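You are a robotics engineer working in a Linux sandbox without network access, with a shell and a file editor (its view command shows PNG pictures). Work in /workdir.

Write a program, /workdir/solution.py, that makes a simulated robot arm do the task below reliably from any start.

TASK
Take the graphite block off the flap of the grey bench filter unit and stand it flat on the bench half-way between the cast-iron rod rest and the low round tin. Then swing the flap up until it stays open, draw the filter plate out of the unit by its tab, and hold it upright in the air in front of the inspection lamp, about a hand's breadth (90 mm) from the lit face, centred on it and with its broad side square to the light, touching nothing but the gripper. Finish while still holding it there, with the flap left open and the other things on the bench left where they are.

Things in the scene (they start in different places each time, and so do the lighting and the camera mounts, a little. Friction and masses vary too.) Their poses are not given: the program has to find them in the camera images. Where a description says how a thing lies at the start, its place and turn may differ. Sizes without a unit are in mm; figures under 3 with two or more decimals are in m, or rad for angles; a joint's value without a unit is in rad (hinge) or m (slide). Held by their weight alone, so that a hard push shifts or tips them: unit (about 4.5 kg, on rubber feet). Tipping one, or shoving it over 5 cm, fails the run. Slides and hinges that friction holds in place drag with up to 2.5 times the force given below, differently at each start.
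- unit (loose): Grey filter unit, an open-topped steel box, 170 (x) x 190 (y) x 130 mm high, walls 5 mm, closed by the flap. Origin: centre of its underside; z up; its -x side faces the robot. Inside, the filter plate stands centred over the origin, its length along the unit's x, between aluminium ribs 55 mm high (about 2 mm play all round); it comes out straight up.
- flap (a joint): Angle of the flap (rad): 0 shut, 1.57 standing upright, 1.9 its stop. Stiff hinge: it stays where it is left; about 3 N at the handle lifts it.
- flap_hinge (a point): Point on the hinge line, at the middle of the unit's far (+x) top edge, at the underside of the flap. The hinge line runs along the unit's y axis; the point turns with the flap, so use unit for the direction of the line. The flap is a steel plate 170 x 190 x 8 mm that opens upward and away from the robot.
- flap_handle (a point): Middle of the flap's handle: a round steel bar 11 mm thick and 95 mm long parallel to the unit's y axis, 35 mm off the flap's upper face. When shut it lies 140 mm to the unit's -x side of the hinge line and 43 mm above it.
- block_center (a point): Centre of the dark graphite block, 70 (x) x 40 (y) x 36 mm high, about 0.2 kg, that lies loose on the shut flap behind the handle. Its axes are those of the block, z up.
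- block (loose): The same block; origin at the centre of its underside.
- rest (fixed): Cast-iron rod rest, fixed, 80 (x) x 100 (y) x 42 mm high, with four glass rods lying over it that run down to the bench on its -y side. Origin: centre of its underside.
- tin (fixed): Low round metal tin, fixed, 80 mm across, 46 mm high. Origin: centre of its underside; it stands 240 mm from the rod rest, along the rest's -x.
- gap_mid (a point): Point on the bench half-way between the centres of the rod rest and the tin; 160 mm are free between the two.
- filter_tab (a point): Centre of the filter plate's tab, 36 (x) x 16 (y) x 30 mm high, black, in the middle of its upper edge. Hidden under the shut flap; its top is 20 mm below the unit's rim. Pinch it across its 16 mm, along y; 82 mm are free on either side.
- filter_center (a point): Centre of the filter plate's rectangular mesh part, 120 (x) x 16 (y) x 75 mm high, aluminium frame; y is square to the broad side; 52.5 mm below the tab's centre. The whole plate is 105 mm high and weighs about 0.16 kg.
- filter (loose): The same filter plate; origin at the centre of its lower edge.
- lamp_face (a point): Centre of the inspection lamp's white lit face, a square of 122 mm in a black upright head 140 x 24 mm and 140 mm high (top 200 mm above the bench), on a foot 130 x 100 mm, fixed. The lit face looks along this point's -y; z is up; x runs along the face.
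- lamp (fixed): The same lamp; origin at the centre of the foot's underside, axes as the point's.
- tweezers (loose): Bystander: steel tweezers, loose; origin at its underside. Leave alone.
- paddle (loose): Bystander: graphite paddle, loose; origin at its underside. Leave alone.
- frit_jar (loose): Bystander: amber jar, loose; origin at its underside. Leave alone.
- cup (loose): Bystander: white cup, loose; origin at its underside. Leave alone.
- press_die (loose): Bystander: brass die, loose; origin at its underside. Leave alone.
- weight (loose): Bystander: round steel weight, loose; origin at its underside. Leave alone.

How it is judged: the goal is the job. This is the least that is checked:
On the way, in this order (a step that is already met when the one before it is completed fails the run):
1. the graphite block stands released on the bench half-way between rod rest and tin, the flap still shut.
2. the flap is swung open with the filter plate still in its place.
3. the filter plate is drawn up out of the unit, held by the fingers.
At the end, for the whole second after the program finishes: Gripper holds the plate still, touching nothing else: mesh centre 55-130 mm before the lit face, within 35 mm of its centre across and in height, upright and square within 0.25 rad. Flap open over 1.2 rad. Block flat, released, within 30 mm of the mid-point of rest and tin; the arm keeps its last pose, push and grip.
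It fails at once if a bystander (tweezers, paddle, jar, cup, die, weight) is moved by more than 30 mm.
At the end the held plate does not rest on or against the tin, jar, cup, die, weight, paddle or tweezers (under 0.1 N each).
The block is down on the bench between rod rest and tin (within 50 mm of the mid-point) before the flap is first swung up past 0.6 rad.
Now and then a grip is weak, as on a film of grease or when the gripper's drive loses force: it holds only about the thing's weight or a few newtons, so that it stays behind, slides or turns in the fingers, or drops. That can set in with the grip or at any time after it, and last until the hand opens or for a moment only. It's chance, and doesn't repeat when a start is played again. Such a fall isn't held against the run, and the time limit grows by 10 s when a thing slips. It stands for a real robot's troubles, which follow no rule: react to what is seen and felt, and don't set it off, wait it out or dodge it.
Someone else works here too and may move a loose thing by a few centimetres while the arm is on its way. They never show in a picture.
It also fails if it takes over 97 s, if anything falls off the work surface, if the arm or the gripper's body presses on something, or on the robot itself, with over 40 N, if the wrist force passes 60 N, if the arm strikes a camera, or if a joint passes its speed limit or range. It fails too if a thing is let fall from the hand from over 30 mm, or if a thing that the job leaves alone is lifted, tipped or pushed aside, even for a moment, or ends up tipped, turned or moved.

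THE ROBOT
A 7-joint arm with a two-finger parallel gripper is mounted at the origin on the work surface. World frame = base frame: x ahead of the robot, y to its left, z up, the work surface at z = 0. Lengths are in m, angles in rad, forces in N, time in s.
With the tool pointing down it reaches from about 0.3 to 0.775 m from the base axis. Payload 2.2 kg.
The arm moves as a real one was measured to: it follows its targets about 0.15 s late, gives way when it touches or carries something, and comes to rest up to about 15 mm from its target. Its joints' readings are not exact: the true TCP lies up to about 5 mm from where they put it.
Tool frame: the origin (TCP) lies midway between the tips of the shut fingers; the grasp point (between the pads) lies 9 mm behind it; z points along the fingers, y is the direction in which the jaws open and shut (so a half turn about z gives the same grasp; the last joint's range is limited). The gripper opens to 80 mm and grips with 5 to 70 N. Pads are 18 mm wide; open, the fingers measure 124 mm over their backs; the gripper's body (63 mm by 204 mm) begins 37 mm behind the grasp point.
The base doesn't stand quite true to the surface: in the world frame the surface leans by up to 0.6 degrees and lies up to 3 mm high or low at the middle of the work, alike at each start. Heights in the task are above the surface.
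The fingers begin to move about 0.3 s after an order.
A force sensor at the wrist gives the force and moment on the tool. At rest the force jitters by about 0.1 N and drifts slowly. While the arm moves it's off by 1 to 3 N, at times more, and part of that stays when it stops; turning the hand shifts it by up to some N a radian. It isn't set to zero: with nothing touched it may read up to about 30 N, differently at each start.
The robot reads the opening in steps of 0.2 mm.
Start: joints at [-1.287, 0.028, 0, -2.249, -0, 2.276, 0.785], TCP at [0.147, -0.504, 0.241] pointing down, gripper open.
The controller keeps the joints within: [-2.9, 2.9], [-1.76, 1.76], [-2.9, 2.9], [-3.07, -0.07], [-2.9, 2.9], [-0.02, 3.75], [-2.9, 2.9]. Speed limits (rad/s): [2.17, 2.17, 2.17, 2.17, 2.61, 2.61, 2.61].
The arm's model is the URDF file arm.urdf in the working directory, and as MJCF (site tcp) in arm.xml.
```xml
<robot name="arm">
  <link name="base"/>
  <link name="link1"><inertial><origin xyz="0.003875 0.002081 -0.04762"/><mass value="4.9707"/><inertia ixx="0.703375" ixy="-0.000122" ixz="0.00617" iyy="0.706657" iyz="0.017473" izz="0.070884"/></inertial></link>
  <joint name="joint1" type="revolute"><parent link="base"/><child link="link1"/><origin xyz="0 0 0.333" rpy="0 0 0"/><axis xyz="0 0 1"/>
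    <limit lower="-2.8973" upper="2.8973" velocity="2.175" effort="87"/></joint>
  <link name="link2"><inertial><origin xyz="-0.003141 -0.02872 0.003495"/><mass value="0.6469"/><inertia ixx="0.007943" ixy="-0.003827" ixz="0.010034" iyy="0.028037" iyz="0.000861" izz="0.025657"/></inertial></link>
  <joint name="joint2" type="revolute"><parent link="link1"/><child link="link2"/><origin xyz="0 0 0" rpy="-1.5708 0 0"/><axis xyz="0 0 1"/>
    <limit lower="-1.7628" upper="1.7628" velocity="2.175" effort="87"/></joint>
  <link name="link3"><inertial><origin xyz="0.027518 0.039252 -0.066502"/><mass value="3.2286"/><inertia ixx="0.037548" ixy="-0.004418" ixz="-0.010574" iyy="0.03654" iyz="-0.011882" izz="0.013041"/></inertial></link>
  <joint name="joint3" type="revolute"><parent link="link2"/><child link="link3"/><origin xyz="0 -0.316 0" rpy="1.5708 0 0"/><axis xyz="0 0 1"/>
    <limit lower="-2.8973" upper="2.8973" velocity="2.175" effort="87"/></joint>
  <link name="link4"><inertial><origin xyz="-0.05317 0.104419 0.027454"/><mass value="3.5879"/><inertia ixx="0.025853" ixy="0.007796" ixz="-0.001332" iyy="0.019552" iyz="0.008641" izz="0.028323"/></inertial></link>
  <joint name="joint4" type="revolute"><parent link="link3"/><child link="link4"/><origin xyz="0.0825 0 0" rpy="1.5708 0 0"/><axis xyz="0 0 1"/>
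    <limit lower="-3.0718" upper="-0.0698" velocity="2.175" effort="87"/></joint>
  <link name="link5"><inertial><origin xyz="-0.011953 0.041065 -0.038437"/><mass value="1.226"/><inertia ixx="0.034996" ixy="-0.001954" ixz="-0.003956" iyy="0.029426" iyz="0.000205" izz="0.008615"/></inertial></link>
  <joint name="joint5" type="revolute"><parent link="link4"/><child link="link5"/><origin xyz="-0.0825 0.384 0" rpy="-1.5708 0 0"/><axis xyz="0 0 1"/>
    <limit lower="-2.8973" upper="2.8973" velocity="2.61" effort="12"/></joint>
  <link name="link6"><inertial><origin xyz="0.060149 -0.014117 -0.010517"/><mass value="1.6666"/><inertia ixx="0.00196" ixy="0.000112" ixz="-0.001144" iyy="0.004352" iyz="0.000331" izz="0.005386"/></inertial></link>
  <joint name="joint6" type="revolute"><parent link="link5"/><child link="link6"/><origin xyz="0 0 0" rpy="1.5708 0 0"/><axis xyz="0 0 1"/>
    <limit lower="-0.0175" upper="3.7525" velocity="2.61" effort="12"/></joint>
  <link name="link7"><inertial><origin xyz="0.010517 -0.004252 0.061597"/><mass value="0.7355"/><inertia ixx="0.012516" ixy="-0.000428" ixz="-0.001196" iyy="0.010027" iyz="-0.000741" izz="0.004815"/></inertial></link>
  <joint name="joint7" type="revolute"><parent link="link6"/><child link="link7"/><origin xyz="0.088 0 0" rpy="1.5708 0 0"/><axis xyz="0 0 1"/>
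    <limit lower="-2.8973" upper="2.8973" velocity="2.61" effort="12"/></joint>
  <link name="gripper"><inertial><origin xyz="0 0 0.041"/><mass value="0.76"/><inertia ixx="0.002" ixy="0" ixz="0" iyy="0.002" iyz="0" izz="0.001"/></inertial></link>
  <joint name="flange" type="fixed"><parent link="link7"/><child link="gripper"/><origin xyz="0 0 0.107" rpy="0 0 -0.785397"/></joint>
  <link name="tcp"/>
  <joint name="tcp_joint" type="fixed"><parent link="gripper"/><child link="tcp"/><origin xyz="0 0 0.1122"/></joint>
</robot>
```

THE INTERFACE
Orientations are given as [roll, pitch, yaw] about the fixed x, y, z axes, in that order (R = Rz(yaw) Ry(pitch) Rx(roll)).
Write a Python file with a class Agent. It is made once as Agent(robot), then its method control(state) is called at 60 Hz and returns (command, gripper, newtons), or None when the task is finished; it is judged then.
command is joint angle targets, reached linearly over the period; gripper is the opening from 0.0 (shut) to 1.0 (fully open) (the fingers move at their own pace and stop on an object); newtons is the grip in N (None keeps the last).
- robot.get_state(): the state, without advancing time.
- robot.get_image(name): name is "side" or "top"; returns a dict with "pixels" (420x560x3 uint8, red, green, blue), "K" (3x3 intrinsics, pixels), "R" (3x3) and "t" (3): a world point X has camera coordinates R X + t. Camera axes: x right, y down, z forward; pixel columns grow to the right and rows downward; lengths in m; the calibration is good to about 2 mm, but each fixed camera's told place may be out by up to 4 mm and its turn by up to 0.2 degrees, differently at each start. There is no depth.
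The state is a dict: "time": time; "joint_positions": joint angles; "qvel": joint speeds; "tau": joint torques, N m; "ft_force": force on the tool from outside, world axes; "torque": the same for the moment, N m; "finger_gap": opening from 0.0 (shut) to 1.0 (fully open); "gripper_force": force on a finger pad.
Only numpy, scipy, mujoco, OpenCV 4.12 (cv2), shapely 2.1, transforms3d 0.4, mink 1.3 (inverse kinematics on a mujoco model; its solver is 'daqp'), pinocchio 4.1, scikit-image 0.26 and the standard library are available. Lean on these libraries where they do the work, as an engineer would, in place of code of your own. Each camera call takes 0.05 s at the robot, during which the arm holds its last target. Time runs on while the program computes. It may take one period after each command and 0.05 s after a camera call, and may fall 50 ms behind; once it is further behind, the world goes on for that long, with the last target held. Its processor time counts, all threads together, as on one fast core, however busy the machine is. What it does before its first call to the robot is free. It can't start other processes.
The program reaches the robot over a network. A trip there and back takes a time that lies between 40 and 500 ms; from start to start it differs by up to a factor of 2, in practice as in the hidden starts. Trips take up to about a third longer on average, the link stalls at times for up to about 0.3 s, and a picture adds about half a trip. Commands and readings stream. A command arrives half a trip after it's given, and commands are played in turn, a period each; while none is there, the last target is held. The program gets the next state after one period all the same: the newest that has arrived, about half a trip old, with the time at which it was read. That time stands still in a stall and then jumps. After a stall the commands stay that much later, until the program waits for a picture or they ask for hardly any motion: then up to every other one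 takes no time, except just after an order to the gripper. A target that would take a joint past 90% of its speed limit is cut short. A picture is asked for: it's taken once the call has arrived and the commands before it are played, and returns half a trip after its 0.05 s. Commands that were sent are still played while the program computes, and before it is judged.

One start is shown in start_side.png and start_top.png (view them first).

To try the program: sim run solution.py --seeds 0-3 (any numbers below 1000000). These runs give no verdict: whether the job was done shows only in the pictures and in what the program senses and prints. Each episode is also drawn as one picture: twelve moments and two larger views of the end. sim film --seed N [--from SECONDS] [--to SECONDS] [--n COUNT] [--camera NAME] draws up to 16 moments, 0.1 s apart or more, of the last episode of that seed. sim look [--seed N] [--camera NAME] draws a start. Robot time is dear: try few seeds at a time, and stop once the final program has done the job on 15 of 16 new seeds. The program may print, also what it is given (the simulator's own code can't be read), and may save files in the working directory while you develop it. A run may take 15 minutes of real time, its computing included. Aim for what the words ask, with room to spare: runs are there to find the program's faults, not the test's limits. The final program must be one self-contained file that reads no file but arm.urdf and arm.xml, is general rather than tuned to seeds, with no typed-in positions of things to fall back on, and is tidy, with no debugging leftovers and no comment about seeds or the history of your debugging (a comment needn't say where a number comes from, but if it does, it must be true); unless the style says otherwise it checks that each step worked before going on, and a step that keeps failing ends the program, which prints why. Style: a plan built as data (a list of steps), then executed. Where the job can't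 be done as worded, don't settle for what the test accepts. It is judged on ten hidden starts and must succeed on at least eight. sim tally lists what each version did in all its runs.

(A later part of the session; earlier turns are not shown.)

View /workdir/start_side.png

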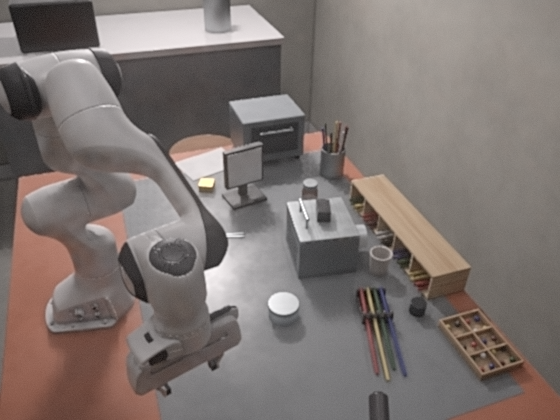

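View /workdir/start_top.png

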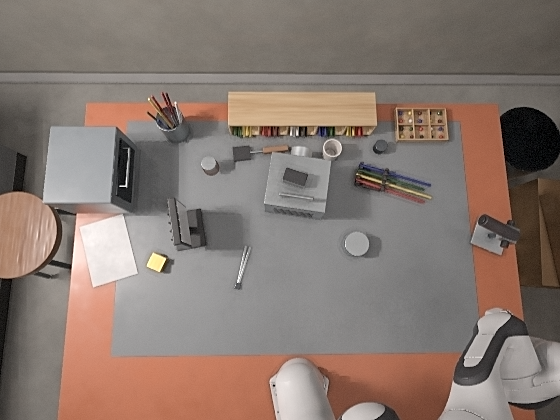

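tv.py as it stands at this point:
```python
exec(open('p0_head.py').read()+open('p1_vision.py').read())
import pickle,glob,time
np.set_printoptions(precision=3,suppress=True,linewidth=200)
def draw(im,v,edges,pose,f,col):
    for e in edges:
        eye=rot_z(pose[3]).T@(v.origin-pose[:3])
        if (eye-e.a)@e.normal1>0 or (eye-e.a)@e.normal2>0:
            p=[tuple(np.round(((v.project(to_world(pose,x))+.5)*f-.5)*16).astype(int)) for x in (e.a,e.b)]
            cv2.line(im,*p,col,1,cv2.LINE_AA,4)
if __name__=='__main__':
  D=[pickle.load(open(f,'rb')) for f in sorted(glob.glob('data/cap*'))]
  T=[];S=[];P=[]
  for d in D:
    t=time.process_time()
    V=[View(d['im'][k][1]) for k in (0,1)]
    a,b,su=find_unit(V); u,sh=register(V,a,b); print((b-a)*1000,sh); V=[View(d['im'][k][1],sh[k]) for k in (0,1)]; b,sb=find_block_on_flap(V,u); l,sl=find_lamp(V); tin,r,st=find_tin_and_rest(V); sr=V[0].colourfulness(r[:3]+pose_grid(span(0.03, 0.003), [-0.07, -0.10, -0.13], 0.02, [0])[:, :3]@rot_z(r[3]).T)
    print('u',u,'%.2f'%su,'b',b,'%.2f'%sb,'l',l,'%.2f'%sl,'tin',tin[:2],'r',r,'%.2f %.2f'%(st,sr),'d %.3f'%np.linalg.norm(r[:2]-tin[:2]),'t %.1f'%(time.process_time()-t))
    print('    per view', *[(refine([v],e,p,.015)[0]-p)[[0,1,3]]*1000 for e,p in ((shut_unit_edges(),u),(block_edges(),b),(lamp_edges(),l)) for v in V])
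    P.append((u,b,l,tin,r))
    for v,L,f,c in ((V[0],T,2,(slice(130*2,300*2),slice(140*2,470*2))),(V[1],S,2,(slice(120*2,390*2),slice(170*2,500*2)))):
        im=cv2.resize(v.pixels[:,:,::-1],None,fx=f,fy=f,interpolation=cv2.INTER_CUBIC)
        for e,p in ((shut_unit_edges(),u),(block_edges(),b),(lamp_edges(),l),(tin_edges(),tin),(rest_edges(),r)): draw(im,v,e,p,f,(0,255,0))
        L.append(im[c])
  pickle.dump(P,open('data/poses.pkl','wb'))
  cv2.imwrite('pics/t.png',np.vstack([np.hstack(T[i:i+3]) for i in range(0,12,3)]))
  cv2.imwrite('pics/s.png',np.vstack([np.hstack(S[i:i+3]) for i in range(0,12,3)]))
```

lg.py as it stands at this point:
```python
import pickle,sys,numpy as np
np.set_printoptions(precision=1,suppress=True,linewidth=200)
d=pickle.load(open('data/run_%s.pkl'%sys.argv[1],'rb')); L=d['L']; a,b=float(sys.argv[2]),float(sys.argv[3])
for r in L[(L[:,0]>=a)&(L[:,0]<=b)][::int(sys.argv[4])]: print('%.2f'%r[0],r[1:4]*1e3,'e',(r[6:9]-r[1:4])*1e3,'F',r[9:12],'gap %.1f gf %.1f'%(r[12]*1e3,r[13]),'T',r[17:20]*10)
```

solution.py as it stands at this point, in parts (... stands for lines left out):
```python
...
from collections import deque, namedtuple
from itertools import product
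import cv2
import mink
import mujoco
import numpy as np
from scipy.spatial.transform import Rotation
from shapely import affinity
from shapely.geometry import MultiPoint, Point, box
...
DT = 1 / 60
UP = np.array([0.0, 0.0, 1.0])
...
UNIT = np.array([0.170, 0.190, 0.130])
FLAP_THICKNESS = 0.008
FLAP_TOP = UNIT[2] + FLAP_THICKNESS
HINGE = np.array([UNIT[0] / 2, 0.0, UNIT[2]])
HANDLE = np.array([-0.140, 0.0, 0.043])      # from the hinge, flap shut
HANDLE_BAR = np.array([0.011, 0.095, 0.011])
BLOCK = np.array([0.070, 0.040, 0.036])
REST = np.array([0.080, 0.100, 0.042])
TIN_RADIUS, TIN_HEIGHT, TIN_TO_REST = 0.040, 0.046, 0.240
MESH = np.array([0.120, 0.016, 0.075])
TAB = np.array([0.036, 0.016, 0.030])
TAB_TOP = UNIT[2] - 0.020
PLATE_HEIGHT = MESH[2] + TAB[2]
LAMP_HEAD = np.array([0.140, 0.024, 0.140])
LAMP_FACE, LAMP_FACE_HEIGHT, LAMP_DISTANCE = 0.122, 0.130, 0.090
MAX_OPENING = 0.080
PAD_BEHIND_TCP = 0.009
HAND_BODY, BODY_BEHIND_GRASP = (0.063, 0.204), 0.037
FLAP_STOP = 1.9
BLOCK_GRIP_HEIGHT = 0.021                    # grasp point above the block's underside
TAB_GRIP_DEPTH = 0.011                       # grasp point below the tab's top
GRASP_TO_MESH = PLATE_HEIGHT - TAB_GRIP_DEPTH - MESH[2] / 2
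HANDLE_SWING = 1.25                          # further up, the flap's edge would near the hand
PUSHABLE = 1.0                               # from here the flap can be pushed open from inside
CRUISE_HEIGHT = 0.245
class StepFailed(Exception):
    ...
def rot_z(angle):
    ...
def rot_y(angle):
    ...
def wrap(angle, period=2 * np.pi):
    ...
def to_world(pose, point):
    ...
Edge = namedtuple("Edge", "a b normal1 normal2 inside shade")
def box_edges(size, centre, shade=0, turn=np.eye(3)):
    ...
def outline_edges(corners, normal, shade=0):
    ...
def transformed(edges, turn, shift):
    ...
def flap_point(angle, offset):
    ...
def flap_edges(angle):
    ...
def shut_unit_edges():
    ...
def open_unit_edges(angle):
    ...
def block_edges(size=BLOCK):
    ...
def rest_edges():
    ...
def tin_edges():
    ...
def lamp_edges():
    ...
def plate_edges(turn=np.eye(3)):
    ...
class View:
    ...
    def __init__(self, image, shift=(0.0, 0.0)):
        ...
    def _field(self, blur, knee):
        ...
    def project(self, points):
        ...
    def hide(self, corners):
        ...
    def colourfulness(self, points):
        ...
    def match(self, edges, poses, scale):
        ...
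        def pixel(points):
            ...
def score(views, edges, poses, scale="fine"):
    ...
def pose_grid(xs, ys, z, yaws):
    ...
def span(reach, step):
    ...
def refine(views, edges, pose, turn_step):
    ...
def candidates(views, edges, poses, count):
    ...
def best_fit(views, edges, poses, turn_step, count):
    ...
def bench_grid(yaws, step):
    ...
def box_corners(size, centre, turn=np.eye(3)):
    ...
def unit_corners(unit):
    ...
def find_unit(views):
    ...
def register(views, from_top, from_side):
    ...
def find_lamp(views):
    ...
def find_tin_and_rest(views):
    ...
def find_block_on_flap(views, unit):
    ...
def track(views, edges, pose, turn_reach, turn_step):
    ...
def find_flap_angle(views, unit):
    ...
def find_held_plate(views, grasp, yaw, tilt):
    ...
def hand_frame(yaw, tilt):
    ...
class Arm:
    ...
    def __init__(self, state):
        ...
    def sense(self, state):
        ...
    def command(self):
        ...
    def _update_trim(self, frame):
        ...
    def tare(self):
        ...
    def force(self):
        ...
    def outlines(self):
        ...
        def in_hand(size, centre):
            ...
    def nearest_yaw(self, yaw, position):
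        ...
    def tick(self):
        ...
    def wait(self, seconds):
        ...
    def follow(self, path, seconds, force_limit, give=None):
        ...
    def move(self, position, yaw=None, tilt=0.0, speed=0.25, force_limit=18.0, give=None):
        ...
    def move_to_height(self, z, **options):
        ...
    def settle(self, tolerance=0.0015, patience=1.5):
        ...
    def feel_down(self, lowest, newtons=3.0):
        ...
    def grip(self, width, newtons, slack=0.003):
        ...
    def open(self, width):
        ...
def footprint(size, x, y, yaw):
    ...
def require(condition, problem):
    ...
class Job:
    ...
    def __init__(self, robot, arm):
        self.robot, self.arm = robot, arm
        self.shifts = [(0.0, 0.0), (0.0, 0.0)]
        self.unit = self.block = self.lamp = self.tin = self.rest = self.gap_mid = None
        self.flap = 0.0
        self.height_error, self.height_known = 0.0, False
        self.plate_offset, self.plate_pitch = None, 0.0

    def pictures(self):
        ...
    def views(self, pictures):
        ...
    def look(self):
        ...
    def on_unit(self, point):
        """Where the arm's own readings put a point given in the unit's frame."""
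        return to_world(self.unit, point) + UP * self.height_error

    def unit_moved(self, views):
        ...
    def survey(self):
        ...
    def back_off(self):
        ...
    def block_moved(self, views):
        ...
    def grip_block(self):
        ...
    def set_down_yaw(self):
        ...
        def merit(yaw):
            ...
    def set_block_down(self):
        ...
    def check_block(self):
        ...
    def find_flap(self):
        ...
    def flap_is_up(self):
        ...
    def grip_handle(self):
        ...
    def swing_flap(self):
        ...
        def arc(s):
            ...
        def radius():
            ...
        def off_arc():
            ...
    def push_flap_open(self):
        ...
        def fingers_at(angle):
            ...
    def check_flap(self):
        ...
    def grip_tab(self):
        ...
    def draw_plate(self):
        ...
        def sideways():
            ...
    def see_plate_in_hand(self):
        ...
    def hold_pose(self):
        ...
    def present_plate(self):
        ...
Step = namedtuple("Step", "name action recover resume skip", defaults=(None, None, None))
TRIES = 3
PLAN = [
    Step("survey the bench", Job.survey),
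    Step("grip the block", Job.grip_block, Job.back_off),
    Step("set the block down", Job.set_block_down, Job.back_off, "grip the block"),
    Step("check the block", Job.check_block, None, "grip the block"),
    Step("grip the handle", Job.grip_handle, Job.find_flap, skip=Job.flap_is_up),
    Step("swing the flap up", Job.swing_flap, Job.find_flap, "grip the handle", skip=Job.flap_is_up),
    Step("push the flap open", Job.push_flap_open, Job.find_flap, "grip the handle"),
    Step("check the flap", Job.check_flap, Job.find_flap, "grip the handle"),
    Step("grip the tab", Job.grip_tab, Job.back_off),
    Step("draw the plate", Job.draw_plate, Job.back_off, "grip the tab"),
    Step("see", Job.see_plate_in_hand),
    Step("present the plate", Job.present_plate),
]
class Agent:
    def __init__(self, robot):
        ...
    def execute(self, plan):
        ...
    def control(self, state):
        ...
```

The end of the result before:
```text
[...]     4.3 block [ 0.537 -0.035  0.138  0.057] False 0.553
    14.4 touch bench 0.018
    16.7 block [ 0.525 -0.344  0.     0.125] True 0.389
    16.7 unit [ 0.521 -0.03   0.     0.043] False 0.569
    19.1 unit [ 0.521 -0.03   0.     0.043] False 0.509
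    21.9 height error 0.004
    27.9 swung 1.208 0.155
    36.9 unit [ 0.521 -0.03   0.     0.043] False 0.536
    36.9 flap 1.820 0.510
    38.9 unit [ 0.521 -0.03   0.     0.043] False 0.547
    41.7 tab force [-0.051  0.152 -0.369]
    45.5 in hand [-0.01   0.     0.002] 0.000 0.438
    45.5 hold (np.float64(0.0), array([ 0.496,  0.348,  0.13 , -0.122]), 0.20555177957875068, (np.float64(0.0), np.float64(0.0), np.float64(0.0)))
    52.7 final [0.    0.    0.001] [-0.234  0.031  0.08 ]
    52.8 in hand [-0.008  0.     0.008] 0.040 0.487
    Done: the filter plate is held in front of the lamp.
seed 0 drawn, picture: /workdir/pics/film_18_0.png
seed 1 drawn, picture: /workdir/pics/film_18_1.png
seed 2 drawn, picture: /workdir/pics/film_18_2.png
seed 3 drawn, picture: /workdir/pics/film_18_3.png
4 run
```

View /workdir/pics/film_18_2.png

```bash
cd /workdir; python lg.py 6698999142 6.5 9.5 6; python - <<'E'
import pickle,numpy as np,cv2
exec(open('tv.py').read().split("if __name__")[0])
T=[]
for id in ['6698999142','6698991061','6698844238','6698846191']:
    d=pickle.load(open('data/run_%s.pkl'%id,'rb')); R=[]
    for k in (-3,-1):
        e=d['ims'][k]; v=View(e['im'],e['know']['shifts'][1]); r=d['L'][np.argmin(abs(d['L'][:,0]-e['state']['time']))]
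        g=r[6:9]-UP*e['know']['height_error']; f=6
        im=cv2.resize(v.pixels[:,:,::-1],None,fx=f,fy=f,interpolation=cv2.INTER_CUBIC); im0=im.copy()
        p=np.r_[g-UP*GRASP_TO_MESH,r[4]]; draw(im,v,plate_edges(),p,f,(0,255,0)); c=(v.project(p[:3])*f).astype(int)
        R+=[x[c[1]-240:c[1]+200,c[0]-220:c[0]+220] for x in (im0,im)]
    T.append(np.hstack(R))
cv2.imwrite('pics/t.png',np.vstack(T))
E
```

View /workdir/pics/t.png

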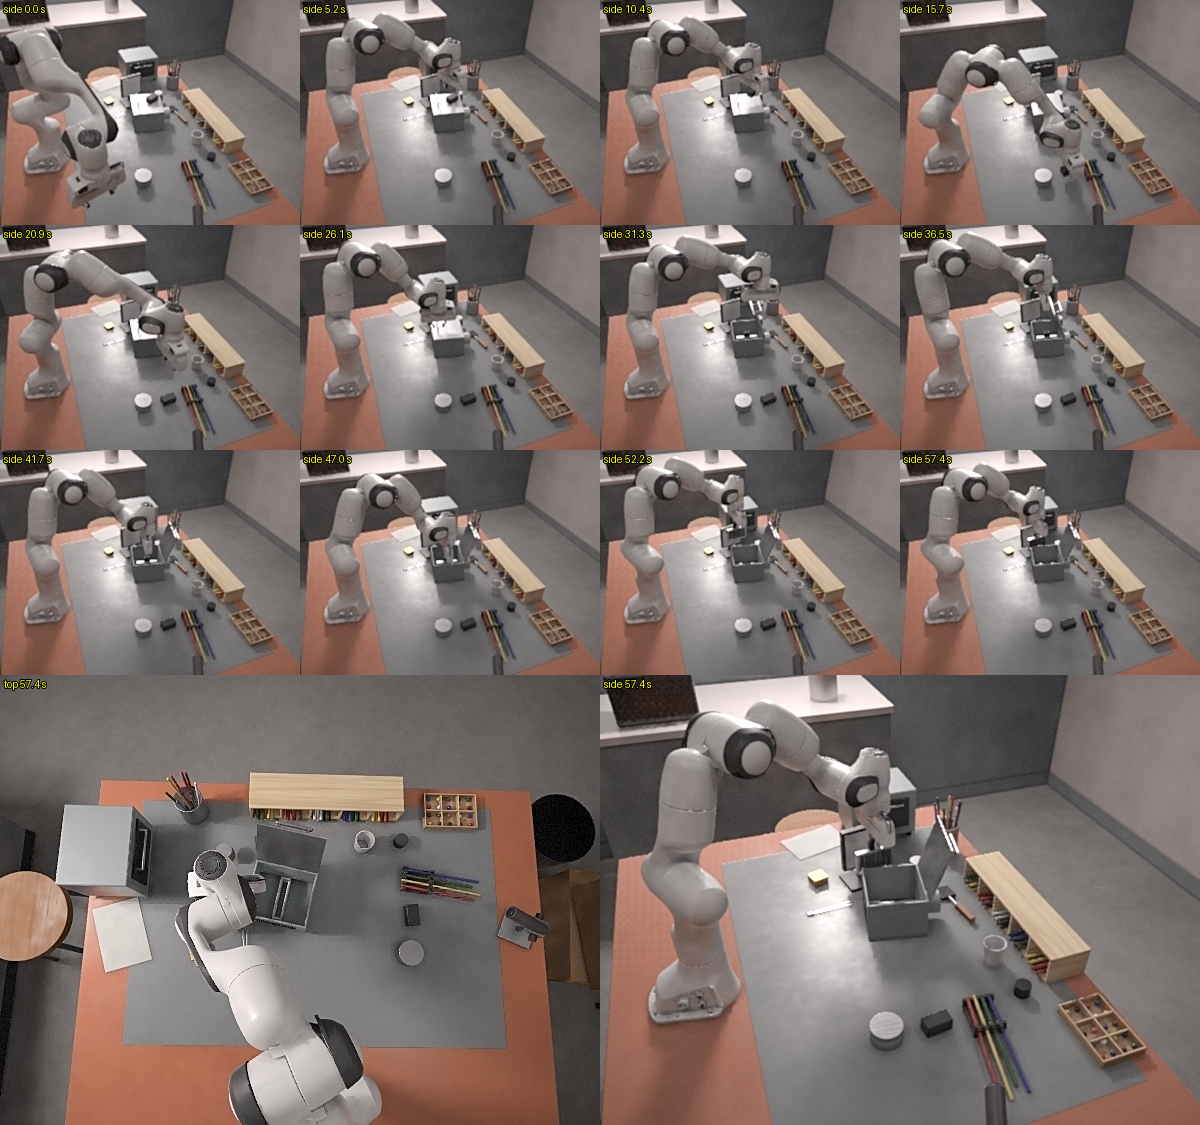

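```text
6.52 [541.5 -46.5 159. ] e [2.8 0.1 0.6] F [ 0.2 -0.1  0.5] gap 76.0 gf 0.0 T [ 1.4 -1.6 -0.6]
6.61 [541.5 -46.5 159. ] e [2.9 0.2 0.2] F [ 0.1 -0.2  0.5] gap 76.0 gf 0.0 T [ 1.4 -1.5 -0.7]
6.72 [541.5 -46.5 159. ] e [ 2.6  0.2 -0.6] F [0.4 0.2 0.5] gap 76.0 gf 0.0 T [ 1.6 -1.5 -0.6]
6.81 [541.5 -46.5 159. ] e [ 2.2  0.3 -1.4] F [0.  0.  0.4] gap 76.0 gf 0.0 T [ 1.5 -1.3 -0.6]
6.90 [541.5 -46.5 159. ] e [ 1.9  0.2 -2.1] F [0.  0.2 0.5] gap 76.0 gf 0.0 T [ 1.6 -1.3 -0.6]
7.02 [541.5 -46.5 159. ] e [ 1.5  0.2 -2.7] F [-0.   0.   0.4] gap 76.0 gf 0.0 T [ 1.5 -1.3 -0.6]
7.11 [541.5 -46.5 159. ] e [ 1.3  0.1 -3. ] F [-0.   0.   0.3] gap 76.0 gf 0.0 T [ 1.5 -1.3 -0.5]
7.22 [541.5 -46.5 159. ] e [ 1.3  0.1 -3. ] F [0.  0.1 0.5] gap 76.0 gf 0.0 T [ 1.6 -1.2 -0.6]
7.30 [541.5 -46.5 159. ] e [ 1.3  0.1 -3. ] F [0.1 0.1 0.4] gap 76.0 gf 0.0 T [ 1.6 -1.3 -0.6]
7.42 [541.5 -46.5 159. ] e [ 1.3  0.1 -3. ] F [0.1 0.  0.4] gap 74.9 gf 0.0 T [ 1.5 -1.3 -0.6]
7.50 [541.5 -46.5 159. ] e [ 1.3  0.1 -3. ] F [0.1 0.  0.4] gap 68.3 gf 0.0 T [ 1.6 -1.3 -0.6]
7.62 [541.5 -46.5 159. ] e [ 1.3  0.1 -3. ] F [0.2 0.  0.4] gap 57.1 gf 0.0 T [ 1.6 -1.3 -0.7]
7.72 [541.5 -46.5 159. ] e [ 1.3  0.1 -3. ] F [0.2 0.1 0.4] gap 47.2 gf 0.0 T [ 1.5 -1.3 -0.6]
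7.82 [541.5 -46.5 159. ] e [ 1.4 -0.  -3. ] F [0.3 0.2 0.2] gap 39.5 gf 44.9 T [ 1.4 -1.4 -0.6]
7.91 [541.5 -46.5 159. ] e [ 1.4 -0.  -3. ] F [0.3 0.  0.4] gap 39.5 gf 44.9 T [ 1.4 -1.5 -0.6]
8.00 [541.5 -46.5 159.1] e [ 1.4 -0.1 -3.1] F [0.1 0.  0.7] gap 39.5 gf 27.7 T [ 1.1 -1.4 -0.9]
8.12 [541.5 -46.5 160.1] e [ 1.4 -0.1 -4. ] F [0.1 0.2 0.8] gap 39.8 gf 17.4 T [ 1.2 -1.1 -0.7]
8.22 [541.5 -46.5 160.1] e [ 1.4 -0.1 -4. ] F [0.1 0.1 0.8] gap 39.8 gf 17.3 T [ 1.2 -1.2 -0.7]
8.31 [541.5 -46.5 160.1] e [ 1.5 -0.1 -3.9] F [ 0.2  0.1 -0.3] gap 39.8 gf 17.3 T [ 1.4 -1.3 -0.7]
8.42 [541.5 -46.5 160.1] e [ 1.4 -0.1 -3.9] F [ 0.4  0.  -0.3] gap 39.8 gf 17.3 T [ 1.2 -2.1 -0.6]
8.50 [541.5 -46.5 160.1] e [ 1.4 -0.1 -3.9] F [ 0.6  0.1 -0.1] gap 39.8 gf 1.3 T [ 1.7 -1.5 -0.6]
8.61 [541.5 -46.5 160.1] e [ 1.3 -0.1 -3.3] F [ 0.3 -0.   0.2] gap 47.2 gf 0.0 T [ 1.6 -1.4 -0.6]
8.71 [541.5 -46.5 160.2] e [ 1.2 -0.1 -2.2] F [-0.   0.1  0.2] gap 54.5 gf 0.0 T [ 1.5 -1.3 -0.6]
8.82 [541.5 -46.5 163.3] e [ 1.  -0.1 -3.8] F [0.3 0.3 0.1] gap 55.6 gf 0.0 T [ 1.6 -1.2 -0.6]
8.90 [541.5 -46.5 173.4] e [  0.7  -0.  -12.9] F [-0.   0.3  0.1] gap 55.8 gf 0.0 T [ 1.6 -1.2 -0.6]
9.02 [541.5 -46.5 190.6] e [  0.5  -0.  -28.8] F [-0.4 -0.1  0.2] gap 55.8 gf 0.0 T [ 1.5 -0.9 -0.6]
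9.12 [541.5 -46.5 211.1] e [  1.5  -0.2 -46. ] F [-0.4 -0.1 -0.4] gap 55.8 gf 0.0 T [ 1.6 -0.9 -0.6]
9.22 [541.5 -46.5 229.2] e [  3.3  -0.4 -55.4] F [ 0.2 -0.1 -0.9] gap 55.8 gf 0.0 T [ 1.6 -1.  -0.5]
9.32 [541.5 -46.5 240.6] e [  3.9  -0.5 -50.7] F [ 0.1  0.2 -0.9] gap 55.8 gf 0.0 T [ 1.7 -0.7 -0.5]
9.42 [541.5 -46.5 244.7] e [  3.8  -0.6 -32.7] F [ 0.  -0.1  0.3] gap 55.8 gf 0.0 T [ 1.4 -1.  -0.5]
9.45 [541.5 -46.5 245. ] e [  3.4  -0.6 -25.6] F [0.6 0.1 1.4] gap 55.8 gf 0.0 T [ 1.5 -1.  -0.5]
```

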